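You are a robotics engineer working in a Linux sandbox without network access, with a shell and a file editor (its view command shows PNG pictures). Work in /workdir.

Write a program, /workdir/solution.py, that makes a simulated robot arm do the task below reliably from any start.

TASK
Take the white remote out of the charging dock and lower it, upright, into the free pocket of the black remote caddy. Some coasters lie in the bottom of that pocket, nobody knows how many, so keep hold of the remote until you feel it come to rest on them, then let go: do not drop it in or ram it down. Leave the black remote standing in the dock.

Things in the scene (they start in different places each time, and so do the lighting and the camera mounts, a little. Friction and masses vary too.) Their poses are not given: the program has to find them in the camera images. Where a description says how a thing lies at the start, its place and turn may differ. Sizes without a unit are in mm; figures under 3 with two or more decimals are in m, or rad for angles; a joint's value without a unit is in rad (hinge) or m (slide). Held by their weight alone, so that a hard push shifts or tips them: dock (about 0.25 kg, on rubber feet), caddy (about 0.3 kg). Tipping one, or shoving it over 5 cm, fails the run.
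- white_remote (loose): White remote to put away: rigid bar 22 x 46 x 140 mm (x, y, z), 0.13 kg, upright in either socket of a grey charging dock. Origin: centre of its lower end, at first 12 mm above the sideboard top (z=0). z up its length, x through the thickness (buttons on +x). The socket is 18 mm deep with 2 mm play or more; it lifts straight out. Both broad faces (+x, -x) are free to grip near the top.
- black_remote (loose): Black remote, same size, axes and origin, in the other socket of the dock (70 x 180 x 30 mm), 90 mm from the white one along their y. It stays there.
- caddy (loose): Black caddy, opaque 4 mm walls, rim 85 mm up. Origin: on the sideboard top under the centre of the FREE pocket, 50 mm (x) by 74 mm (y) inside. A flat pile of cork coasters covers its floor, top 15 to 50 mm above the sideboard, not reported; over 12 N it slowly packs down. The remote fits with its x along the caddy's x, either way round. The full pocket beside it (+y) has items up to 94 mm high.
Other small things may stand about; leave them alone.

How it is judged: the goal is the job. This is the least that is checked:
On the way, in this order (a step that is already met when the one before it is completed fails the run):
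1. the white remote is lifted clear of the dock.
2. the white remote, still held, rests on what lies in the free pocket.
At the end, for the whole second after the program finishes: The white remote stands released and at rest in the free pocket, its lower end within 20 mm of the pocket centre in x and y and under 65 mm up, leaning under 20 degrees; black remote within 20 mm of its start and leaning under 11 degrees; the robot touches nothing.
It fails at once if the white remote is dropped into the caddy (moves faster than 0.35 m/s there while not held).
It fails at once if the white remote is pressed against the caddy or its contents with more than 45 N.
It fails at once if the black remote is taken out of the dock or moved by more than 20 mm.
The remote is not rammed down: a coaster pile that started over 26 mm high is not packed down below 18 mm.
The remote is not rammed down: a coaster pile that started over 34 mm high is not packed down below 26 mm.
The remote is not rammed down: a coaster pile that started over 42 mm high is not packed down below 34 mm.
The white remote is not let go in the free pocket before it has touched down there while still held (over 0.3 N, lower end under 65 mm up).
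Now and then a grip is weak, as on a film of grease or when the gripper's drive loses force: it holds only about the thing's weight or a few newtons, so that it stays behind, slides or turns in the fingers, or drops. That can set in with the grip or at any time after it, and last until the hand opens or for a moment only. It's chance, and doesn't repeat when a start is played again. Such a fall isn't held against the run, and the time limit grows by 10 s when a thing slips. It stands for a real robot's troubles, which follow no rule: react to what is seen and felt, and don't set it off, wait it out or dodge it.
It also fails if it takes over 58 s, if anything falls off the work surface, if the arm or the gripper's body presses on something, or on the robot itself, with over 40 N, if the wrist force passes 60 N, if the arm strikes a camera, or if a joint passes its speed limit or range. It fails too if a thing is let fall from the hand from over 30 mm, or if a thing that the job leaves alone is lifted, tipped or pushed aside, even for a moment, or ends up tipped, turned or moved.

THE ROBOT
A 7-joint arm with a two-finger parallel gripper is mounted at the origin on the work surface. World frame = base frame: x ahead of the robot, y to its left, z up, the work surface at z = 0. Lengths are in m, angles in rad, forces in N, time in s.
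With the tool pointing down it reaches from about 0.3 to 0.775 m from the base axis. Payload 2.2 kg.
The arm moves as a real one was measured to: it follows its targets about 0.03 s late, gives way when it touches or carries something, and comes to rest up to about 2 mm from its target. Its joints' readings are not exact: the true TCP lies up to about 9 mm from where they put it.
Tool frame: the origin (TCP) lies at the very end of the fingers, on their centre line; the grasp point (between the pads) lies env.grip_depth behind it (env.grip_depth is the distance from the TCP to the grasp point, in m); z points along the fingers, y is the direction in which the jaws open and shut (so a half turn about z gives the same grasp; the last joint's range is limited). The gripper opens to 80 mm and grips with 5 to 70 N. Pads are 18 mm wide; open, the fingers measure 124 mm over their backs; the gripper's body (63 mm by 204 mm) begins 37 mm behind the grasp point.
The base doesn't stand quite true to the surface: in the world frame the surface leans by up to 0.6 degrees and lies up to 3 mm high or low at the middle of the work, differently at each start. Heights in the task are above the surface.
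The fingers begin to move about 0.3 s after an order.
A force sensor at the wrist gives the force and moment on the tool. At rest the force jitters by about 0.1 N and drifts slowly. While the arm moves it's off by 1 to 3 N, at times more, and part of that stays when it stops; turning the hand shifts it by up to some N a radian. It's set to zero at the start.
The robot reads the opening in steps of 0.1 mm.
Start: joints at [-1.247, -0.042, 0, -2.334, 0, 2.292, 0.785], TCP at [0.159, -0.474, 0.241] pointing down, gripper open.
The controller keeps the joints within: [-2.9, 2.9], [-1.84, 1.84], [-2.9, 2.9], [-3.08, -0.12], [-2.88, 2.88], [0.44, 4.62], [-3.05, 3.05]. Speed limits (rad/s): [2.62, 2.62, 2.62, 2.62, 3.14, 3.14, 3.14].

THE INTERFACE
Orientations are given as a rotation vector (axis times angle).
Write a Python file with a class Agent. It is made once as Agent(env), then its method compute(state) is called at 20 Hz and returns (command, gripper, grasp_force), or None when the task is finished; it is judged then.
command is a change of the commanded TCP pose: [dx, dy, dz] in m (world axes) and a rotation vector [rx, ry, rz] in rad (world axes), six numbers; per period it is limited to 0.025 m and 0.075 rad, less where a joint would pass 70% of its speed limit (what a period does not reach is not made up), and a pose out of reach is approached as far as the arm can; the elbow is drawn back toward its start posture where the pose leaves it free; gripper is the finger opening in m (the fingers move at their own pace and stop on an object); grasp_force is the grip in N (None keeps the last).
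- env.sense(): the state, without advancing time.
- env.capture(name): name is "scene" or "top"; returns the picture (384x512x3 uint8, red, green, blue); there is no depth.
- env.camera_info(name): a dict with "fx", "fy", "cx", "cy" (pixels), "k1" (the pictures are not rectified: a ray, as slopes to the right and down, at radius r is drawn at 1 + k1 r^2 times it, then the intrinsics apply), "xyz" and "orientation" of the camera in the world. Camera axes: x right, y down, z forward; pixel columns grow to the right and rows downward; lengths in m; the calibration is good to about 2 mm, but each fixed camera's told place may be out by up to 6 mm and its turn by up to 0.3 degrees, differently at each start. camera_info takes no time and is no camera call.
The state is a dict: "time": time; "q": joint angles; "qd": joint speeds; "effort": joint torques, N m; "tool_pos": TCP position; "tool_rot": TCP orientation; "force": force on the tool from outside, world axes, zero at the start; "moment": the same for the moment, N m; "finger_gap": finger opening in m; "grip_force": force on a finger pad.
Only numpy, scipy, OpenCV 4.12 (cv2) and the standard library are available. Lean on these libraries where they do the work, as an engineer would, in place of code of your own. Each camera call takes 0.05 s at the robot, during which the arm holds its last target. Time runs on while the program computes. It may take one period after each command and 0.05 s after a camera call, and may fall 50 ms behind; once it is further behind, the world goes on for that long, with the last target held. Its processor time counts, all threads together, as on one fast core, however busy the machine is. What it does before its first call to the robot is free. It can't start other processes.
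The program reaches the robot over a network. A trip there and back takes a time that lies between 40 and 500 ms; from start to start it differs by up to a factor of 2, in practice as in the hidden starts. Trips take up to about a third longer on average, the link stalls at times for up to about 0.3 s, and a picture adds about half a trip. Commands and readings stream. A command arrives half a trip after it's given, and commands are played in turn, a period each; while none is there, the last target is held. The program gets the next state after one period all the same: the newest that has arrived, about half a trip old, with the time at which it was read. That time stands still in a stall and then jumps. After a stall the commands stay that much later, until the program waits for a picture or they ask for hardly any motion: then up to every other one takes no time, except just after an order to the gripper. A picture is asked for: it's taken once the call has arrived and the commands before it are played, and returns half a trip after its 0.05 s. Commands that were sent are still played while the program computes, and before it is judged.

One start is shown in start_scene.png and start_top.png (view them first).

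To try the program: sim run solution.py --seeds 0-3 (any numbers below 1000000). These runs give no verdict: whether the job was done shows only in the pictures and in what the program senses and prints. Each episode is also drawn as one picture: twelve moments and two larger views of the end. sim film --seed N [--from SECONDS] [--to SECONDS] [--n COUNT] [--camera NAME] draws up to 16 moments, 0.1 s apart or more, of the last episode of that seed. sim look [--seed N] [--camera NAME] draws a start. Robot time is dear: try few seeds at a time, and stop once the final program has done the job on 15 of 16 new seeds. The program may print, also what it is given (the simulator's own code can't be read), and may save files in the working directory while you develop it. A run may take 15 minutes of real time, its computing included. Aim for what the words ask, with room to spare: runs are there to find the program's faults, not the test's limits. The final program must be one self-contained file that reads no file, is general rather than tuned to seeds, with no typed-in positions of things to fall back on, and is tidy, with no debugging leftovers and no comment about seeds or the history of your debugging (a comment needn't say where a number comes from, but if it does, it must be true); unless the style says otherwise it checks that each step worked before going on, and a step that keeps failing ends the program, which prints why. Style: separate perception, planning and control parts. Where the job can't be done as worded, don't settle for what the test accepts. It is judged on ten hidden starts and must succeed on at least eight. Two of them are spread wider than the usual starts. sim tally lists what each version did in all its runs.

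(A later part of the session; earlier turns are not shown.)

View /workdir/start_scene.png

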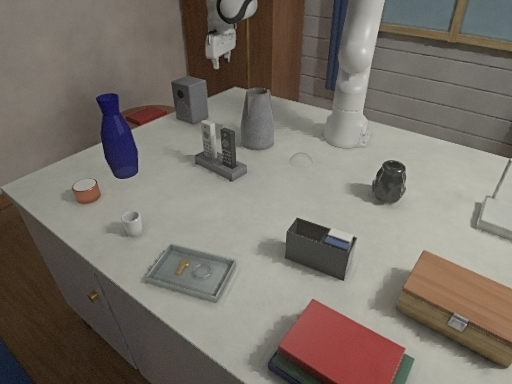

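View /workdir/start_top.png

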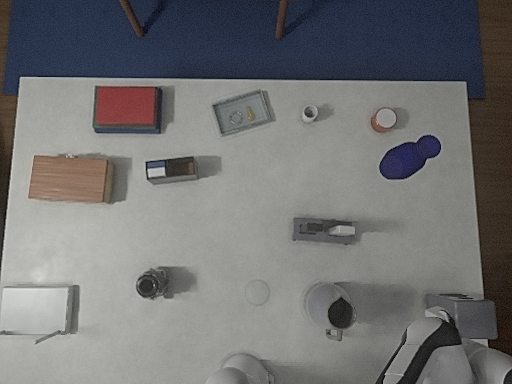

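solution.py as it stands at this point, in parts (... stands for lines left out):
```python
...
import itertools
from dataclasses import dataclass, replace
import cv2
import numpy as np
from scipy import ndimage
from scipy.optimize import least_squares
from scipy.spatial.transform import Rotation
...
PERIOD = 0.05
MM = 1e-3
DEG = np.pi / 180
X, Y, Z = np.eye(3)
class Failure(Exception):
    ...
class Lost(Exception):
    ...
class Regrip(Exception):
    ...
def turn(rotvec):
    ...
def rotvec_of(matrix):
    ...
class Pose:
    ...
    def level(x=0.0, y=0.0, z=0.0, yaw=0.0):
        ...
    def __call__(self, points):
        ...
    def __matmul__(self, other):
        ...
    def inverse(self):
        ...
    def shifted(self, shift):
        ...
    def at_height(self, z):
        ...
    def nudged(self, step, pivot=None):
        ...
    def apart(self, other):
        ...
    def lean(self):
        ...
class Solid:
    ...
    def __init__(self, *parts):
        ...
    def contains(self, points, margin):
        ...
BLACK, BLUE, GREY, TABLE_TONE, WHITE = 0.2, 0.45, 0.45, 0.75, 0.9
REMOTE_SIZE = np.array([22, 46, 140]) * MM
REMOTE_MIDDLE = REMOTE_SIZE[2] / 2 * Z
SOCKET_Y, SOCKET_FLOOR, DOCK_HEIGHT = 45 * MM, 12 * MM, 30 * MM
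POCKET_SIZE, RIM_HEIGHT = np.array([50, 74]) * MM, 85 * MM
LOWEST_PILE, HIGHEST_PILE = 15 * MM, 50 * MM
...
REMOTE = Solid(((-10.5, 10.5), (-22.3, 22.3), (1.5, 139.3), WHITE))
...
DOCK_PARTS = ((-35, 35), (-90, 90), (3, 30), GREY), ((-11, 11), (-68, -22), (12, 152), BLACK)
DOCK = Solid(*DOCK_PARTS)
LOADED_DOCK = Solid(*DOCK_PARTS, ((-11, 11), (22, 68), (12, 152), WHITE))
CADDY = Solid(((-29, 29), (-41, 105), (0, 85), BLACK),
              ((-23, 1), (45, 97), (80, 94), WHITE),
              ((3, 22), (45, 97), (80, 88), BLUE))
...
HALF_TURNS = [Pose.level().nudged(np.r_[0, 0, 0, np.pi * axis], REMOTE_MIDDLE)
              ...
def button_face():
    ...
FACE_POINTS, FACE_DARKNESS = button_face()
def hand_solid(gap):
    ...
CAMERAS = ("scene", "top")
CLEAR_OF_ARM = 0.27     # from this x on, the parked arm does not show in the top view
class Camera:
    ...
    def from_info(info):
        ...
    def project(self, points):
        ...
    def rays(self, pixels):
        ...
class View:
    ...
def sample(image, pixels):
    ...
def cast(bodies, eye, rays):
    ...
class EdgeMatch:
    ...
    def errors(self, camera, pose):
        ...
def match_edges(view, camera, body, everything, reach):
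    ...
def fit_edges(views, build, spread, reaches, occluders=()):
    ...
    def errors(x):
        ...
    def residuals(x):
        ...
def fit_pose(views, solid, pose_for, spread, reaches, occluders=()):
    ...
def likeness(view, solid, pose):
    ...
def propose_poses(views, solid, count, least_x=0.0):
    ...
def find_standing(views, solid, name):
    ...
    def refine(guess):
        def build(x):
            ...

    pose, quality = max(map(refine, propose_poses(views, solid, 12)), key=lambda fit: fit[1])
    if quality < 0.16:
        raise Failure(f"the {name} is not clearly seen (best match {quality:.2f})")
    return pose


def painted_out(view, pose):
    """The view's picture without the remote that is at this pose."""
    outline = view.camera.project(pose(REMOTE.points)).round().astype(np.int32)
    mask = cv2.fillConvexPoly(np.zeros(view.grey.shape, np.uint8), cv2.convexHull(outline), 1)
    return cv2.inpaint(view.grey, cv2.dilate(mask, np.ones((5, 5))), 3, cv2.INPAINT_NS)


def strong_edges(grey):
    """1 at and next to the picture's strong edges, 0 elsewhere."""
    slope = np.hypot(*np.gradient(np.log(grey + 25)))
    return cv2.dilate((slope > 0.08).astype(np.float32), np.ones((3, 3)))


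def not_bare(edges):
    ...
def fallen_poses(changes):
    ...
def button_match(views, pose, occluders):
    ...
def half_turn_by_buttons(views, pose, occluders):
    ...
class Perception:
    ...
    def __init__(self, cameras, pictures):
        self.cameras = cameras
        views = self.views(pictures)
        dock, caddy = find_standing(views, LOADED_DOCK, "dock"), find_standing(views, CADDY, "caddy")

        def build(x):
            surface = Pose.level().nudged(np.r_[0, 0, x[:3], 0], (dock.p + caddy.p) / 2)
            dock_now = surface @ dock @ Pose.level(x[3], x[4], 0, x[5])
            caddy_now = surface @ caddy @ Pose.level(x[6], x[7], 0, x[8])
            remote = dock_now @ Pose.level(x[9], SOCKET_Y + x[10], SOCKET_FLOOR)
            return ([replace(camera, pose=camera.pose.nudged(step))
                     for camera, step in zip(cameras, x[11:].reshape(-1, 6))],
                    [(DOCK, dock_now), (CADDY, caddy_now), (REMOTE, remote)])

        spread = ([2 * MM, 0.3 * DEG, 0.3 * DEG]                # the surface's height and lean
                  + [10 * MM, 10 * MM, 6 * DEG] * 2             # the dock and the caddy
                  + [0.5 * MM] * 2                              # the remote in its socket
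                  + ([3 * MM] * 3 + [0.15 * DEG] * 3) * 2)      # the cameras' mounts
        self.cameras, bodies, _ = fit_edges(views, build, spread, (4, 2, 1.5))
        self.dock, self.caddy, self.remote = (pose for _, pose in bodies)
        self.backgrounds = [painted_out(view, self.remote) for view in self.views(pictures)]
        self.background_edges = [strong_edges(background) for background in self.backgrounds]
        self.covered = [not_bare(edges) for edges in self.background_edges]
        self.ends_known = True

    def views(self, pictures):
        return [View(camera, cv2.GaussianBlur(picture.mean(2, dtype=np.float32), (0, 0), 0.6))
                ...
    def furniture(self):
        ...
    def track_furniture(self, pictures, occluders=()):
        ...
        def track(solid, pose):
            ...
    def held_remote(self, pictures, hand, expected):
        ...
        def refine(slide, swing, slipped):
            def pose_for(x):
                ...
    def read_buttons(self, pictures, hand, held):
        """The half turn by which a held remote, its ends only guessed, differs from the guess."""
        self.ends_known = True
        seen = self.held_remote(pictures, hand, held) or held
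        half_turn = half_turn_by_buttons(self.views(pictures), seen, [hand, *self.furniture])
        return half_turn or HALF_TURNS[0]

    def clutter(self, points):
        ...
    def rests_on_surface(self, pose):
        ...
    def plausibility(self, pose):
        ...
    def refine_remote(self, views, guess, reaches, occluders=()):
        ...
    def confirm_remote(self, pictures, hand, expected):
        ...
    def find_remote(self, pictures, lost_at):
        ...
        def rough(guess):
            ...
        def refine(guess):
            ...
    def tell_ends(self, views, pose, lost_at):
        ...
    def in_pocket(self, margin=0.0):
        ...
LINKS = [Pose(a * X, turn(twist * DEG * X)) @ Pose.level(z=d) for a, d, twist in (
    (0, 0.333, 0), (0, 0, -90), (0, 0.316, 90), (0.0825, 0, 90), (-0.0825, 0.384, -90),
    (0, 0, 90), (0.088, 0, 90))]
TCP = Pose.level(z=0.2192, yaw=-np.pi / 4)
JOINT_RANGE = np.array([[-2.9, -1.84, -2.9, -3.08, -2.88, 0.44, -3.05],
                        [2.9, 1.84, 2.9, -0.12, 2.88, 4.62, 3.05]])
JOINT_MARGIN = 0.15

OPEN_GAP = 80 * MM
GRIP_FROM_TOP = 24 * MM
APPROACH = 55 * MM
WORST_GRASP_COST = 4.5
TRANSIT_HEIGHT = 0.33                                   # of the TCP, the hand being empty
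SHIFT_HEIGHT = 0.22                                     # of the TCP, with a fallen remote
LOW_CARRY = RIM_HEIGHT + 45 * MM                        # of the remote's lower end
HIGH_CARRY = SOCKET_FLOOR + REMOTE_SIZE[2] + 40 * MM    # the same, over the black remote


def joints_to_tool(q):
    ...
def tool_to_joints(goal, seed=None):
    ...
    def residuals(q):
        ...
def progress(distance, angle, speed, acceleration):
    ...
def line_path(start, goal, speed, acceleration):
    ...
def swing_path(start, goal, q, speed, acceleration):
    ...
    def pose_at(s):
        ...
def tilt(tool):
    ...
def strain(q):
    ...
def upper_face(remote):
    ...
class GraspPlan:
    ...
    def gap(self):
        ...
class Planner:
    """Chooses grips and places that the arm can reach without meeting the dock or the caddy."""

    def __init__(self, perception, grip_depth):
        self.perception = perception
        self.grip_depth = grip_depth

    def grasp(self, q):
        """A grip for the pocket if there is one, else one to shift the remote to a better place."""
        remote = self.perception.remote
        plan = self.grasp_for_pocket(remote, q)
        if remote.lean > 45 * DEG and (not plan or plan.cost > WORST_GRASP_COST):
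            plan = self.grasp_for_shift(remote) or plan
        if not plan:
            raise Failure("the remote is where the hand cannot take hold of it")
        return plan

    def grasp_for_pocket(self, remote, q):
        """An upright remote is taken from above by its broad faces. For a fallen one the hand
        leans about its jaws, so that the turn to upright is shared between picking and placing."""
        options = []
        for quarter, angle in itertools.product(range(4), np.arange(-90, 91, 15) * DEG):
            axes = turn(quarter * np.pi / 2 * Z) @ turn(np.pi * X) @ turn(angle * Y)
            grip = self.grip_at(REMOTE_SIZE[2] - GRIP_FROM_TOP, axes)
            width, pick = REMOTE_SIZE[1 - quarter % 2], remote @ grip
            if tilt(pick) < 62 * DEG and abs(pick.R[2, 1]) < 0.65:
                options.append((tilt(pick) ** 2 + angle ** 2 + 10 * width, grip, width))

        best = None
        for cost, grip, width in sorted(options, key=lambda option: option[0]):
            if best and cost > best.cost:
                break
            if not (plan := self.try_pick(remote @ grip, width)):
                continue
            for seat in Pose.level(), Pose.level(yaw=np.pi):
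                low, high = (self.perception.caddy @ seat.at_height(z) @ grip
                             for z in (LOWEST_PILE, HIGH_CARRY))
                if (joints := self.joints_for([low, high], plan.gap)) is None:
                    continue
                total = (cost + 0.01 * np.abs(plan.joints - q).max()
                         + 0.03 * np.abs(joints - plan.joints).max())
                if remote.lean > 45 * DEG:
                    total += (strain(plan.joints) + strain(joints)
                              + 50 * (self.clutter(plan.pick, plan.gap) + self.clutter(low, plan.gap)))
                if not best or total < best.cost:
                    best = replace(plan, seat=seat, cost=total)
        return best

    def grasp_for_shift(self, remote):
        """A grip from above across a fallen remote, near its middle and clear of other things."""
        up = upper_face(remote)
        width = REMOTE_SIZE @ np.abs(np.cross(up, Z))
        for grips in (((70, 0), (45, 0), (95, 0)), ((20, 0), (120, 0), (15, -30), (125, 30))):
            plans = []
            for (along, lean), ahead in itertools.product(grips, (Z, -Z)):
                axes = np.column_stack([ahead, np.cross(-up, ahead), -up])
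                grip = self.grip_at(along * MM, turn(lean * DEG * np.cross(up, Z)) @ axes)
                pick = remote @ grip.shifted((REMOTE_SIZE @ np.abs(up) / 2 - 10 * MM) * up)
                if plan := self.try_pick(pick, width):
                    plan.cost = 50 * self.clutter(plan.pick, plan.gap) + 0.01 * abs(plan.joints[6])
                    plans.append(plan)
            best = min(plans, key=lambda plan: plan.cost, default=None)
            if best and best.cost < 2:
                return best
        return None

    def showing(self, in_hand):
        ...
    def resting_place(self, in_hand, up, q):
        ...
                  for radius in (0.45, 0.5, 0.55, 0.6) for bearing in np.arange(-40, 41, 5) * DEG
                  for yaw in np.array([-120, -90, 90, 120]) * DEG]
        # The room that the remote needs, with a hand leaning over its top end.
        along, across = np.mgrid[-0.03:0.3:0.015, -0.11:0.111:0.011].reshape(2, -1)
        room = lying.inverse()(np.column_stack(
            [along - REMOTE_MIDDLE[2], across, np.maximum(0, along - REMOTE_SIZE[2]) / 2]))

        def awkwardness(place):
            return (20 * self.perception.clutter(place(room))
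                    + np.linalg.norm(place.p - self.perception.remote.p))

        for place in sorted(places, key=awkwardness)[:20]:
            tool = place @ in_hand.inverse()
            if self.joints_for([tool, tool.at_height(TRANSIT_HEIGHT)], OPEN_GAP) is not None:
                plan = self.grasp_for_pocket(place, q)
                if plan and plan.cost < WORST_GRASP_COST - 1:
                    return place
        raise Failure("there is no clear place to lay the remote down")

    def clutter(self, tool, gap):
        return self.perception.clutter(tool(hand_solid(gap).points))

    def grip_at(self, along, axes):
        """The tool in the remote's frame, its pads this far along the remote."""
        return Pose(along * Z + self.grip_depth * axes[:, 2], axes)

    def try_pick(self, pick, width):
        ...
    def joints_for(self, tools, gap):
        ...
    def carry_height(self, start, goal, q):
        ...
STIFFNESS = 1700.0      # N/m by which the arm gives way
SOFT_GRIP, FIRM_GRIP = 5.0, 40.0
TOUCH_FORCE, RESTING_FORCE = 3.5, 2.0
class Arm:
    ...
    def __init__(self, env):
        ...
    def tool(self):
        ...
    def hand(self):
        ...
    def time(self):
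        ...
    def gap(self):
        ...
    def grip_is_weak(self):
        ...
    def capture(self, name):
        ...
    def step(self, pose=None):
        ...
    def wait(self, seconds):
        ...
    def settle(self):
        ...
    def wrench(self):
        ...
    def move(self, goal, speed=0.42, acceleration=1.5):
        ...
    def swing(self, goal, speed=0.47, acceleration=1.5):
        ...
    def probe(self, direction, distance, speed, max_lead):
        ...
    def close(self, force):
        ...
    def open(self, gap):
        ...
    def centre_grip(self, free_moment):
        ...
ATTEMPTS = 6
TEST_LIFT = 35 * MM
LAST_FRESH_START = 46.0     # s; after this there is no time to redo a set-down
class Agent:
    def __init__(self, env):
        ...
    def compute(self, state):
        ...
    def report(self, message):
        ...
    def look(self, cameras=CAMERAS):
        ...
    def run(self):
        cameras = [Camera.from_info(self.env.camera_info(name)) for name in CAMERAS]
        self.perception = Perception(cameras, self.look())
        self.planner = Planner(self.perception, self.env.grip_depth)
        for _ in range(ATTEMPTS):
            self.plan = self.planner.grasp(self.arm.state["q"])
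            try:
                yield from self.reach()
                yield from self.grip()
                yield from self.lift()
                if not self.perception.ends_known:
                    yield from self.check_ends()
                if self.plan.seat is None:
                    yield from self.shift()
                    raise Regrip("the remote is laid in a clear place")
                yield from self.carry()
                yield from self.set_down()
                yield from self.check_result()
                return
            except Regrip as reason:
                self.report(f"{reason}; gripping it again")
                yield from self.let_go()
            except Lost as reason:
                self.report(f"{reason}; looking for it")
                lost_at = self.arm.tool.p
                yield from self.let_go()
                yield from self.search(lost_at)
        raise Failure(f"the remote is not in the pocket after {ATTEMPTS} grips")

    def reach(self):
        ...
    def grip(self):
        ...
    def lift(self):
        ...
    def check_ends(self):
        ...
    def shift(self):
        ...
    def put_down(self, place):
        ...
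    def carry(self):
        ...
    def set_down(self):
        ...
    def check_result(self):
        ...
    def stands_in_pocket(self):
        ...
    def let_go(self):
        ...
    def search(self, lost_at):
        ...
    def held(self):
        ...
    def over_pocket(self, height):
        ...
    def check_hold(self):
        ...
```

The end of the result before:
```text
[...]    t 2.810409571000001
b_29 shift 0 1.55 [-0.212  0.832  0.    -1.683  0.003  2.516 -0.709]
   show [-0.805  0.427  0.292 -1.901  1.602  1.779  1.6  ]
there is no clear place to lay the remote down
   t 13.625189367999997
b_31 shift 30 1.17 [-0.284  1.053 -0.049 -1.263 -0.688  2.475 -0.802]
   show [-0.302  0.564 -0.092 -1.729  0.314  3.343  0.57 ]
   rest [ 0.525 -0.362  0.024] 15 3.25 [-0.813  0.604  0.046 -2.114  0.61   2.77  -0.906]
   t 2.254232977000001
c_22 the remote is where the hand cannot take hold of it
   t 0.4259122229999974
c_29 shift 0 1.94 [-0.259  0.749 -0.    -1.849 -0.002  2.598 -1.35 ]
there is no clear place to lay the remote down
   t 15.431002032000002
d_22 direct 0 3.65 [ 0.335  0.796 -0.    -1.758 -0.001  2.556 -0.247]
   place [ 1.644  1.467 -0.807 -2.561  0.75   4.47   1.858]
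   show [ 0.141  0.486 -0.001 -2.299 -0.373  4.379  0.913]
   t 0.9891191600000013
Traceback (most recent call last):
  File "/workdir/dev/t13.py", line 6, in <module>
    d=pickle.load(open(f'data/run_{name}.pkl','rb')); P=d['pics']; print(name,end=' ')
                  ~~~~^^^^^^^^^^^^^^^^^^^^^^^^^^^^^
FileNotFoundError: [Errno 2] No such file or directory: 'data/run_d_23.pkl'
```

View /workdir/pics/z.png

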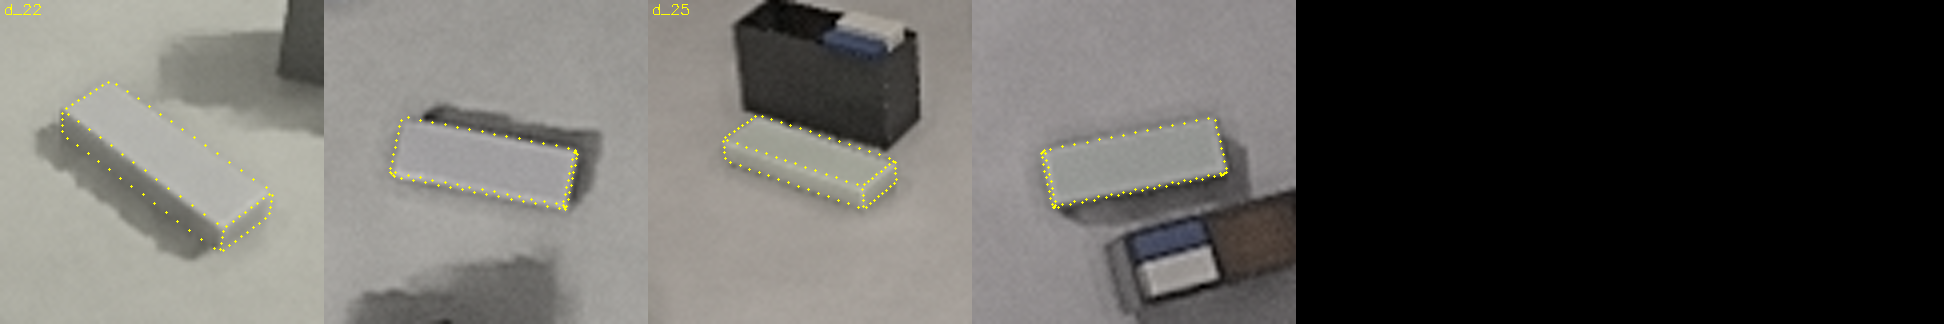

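```bash
cd /workdir; cat > dev/t14.py <<'E'
import sys,pickle,time; sys.path.insert(0,'dev'); sys.path.insert(0,'.')
from solution import *
ims=[]
for name in sys.argv[1:]:
    d=pickle.load(open(f'data/run_{name}.pkl','rb')); P=d['pics']
    per=Perception([Camera.from_info(d['info'][n]) for n in CAMERAS],[P[0][1],P[1][1]])
    row=[]
    for k in (0,1):
        im=P[k][1][...,::-1].copy(); im[per.covered[k]>0,2]=220; row.append(im)
    G=np.stack(np.meshgrid(np.linspace(.9,.1,384),np.linspace(.533,-.533,512),indexing='ij'),-1); H=np.zeros((384,512))
    for z in np.arange(0,.3,.01):
        p=np.dstack([G,np.full((384,512),z)]); H[np.prod([sample(c,cam.project(p)) for c,cam in zip(per.covered,per.cameras)],0)>.5]=z+.01
    row.append(cv2.applyColorMap((H*840).astype(np.uint8),cv2.COLORMAP_JET)); ims.append(np.hstack(row))
cv2.imwrite('pics/z.png',np.vstack(ims))
E
python3 dev/t14.py b_29 b_23 b_25
```

View /workdir/pics/z.png

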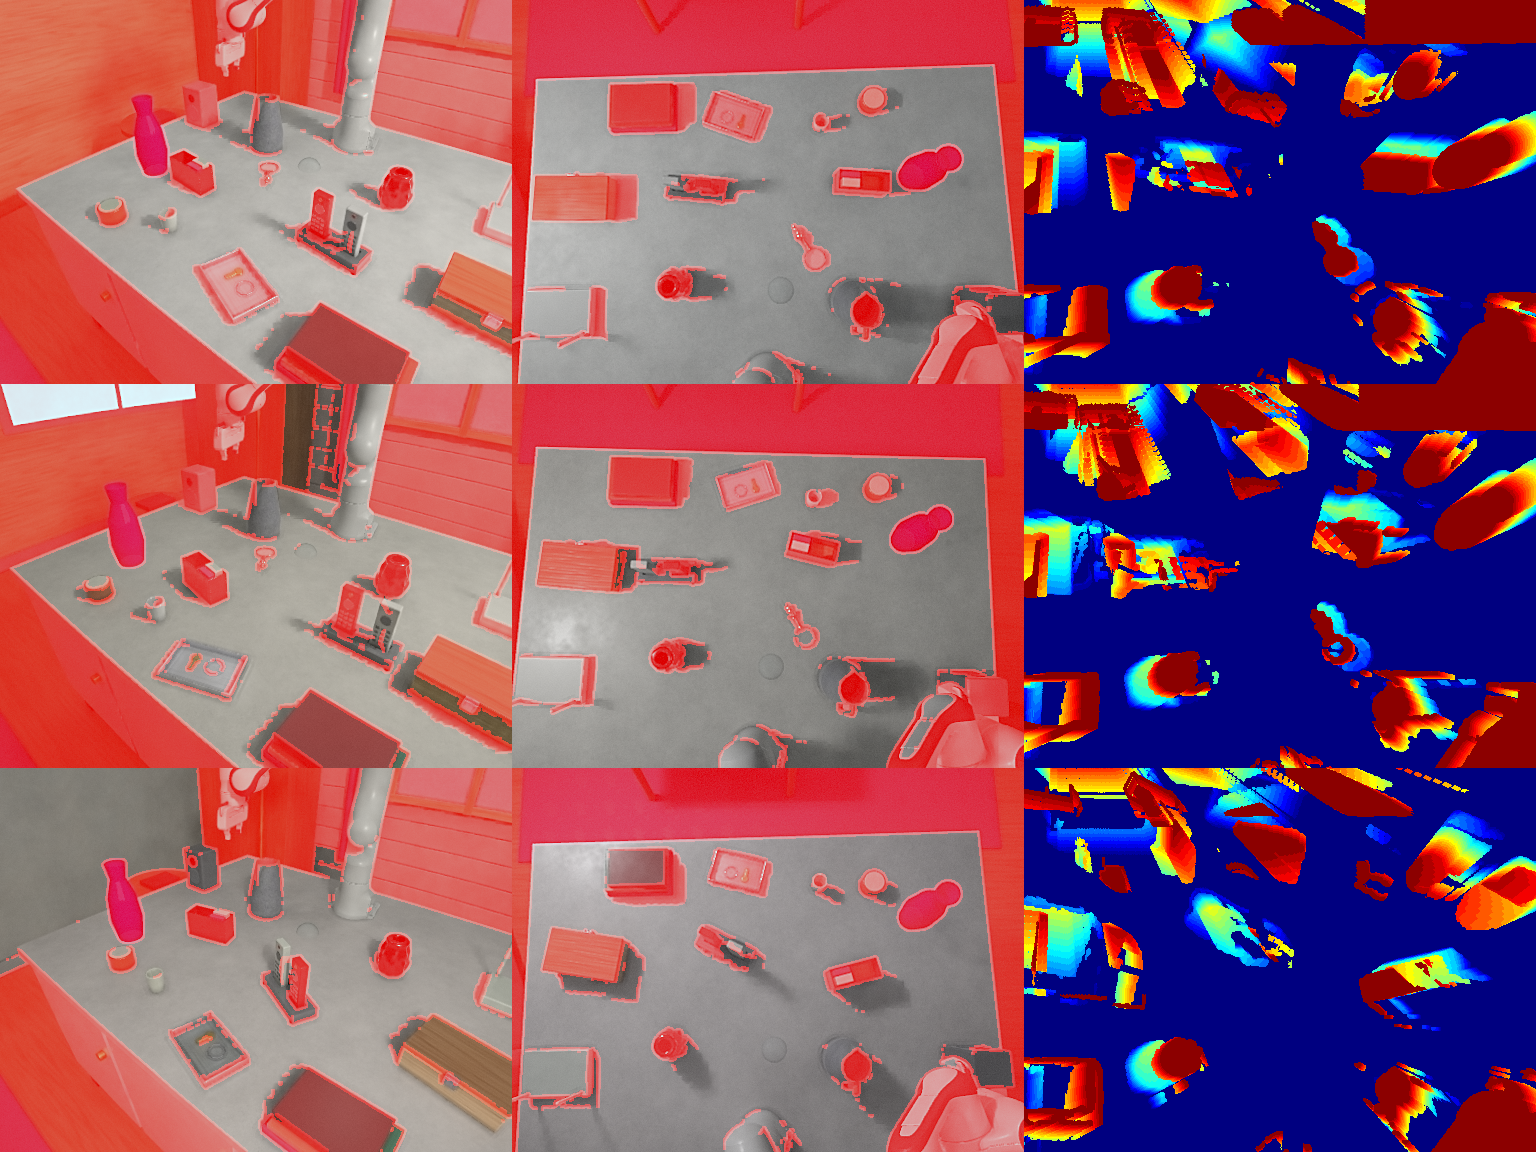

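```bash
cd /workdir; python3 - <<'E'
p='solution.py'; s=open(p).read()
def rep(a,b):
    global s
    assert s.count(a)==1,(s.count(a),a); s=s.replace(a,b)
def between(a,b,new):
    global s
    i=s.index(a); j=s.index(b,i); s=s[:i]+new+s[j:]
between("def painted_out","def strong_edges",'''def silhouette(view, solid, pose, border):
    """A mask of the solid's convex outline, widened by a border in pixels."""
    outline = view.camera.project(pose(solid.points)).round().astype(np.int32)
    mask = cv2.fillConvexPoly(np.zeros(view.grey.shape, np.uint8), cv2.convexHull(outline), 1)
    return cv2.dilate(mask, np.ones((2 * border + 1, 2 * border + 1)))


''')
between("        self.backgrounds = [","        self.ends_known = True\n\n    def views",'''        self.ends_known = True

        views = self.views(pictures)
        self.backgrounds = [cv2.inpaint(view.grey, silhouette(view, REMOTE, self.remote, 2), 3,
                                        cv2.INPAINT_NS) for view in views]
        self.background_edges = [strong_edges(background) for background in self.backgrounds]
        # Where other things stand; the dock and the caddy are known by their models instead.
        self.covered = [not_bare(edges) for edges in self.background_edges]
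        for solid, pose in self.furniture:
            self.covered[1] *= 1 - silhouette(views[1], solid, pose, 3)
''')
rep("3)\n        self.ends_known = True\n\n    def views","3)\n\n    def views")
rep('''        return self.perception.clutter(tool(hand_solid(gap).points))
''','''        points = tool(hand_solid(gap).points)
        return self.perception.clutter(points[points[:, 2] < tool.p[2] + 0.12])
''')
rep("50 * (self.clutter(plan.pick, plan.gap) + self.clutter(low, plan.gap)))","30 * (self.clutter(plan.pick, plan.gap) + self.clutter(low, plan.gap)))")
rep("plan.cost = 50 *","plan.cost = 30 *")
between("        def awkwardness(place):","    def clutter(self, tool",'''        def awkwardness(place):
            taken = sum(solid.contains(pose.inverse()(place(room)), 10 * MM).mean()
                        for solid, pose in self.perception.furniture)
            return (20 * (taken + self.perception.clutter(place(room)))
                    + np.linalg.norm(place.p - self.perception.remote.p))

        for place in sorted(places, key=awkwardness)[:12]:
            tool = place @ in_hand.inverse()
            if (self.joints_for([tool, tool.at_height(TRANSIT_HEIGHT)], OPEN_GAP) is not None
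                    and self.grasp_for_pocket(place, q)):
                return place
        raise Failure("there is no clear place to lay the remote down")

''')
rep("def grasp(self, q):","def grasp(self, q, may_shift):")
rep("if remote.lean > 45 * DEG and (not plan","if may_shift and remote.lean > 45 * DEG and (not plan")
rep('self.planner.grasp(self.arm.state["q"])','self.planner.grasp(self.arm.state["q"], may_shift)')
rep("        for _ in range(ATTEMPTS):\n","        may_shift = True\n        for _ in range(ATTEMPTS):\n")
rep("                    yield from self.shift()\n","                    yield from self.shift()\n                    may_shift = False\n")
rep("                yield from self.search(lost_at)\n","                yield from self.search(lost_at)\n                may_shift = True\n")
rep("WORST_GRASP_COST = 4.5","WORST_GRASP_COST = 3.8")
rep("((20, 0), (120, 0), (15, -30), (125, 30))","((20, 0), (120, 0), (15, -30), (125, 30))")
open(p,'w').write(s)
E
sed -i 's/pl.grasp(q)/pl.grasp(q,True)/' dev/t13.py; OMP_NUM_THREADS=1 python3 dev/t13.py b_22 b_23 b_24 b_25 b_29 b_31 c_22 c_29 d_22 d_25 b_21
```

View /workdir/pics/z.png

```text
b_22 direct 60 2.6 [ 0.596  1.271 -0.038 -0.96  -0.701  1.449  0.117]
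   place [ 0.669  0.223 -0.035 -2.679  0.62   3.444  0.514]
   show [ 0.276  0.024  0.001 -2.199  0.257  2.725  0.37 ]
   t 0.8938941040000001
b_23 direct 15 2.86 [-0.074  0.735  0.027 -1.828  0.407  2.491 -1.228]
   place [-0.656  0.887  0.041 -1.482  1.078  1.518  1.498]
   t 0.4583971560000002
b_24 shift 30 0.32 [ 0.123  0.78   0.12  -1.788  0.965  2.777 -0.936]
   rest [0.537 0.033 0.022] 45 2.42 [ 0.449  0.498 -0.026 -2.352 -1.536  2.404  0.367]
   t 2.0181305050000002
b_25 direct 30 2.81 [-1.188  0.673  0.041 -1.982  0.855  2.46   1.623]
   place [-0.786  0.379  0.018 -2.257  1.797  2.314 -1.782]
   show [-1.295  0.439  0.023 -1.591  0.837  1.383 -1.468]
   t 0.932739848999999
b_29 shift 0 0.66 [-0.287  0.827  0.    -1.693  0.003  2.521 -0.784]
   show [-0.805  0.427  0.292 -1.901  1.602  1.779  1.6  ]
   rest [ 0.579 -0.173  0.012] 15 3.21 [-0.034  0.701 -0.03  -1.931 -0.444  2.555  2.855]
   t 2.1030284889999997
b_31 shift 30 0.16 [-0.284  1.053 -0.049 -1.263 -0.688  2.475 -0.802]
   show [-0.302  0.564 -0.092 -1.729  0.314  3.343  0.57 ]
   rest [ 0.525 -0.362  0.024] 45 1.85 [-0.956  0.644  0.059 -2.063  1.402  2.425 -1.718]
   t 1.8951396679999988
c_22 shift 12 0.62 [-0.096  1.04  -0.002 -1.178 -0.026  2.006  0.701]
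   show [-0.511  0.542  0.204 -1.712  1.708  1.897 -1.5  ]
   rest [ 0.555 -0.239  0.009] 60 2.11 [-0.893  0.927  0.044 -1.628  0.98   1.853  1.372]
   t 1.736957708000002
c_29 shift 0 0.48 [-0.259  0.749 -0.    -1.849 -0.002  2.598 -1.35 ]
   rest [ 0.579 -0.173  0.012] 30 3.03 [ 0.04   0.743 -0.037 -1.85  -0.718  2.347 -0.025]
   t 2.0876801830000034
d_22 direct 45 2.16 [ 0.521  1.124 -0.029 -1.144 -0.548  1.681  0.148]
   place [ 0.407  0.59   0.003 -1.757  0.101  1.563 -2.251]
   show [ 0.347  0.04   0.006 -2.251  0.955  3.021 -0.265]
   t 0.5222949100000029
d_25 shift 30 0.0 [-0.261  0.626 -0.047 -2.1   -1.229  2.681 -0.107]
   show [-1.191  0.62   0.439 -1.978  1.641  1.285  1.428]
   rest [ 0.598 -0.223  0.01 ] 30 2.41 [-0.104  0.645 -0.048 -2.067 -1.162  2.648 -0.123]
   t 1.8169260780000016
b_21 direct 1 0.25 [ 0.315  0.477 -0.001 -1.947 -0.013  2.418 -0.058]
   place [-0.328  0.553 -0.    -1.813 -0.006  2.362 -0.792]
   t 0.13528769199999857
```

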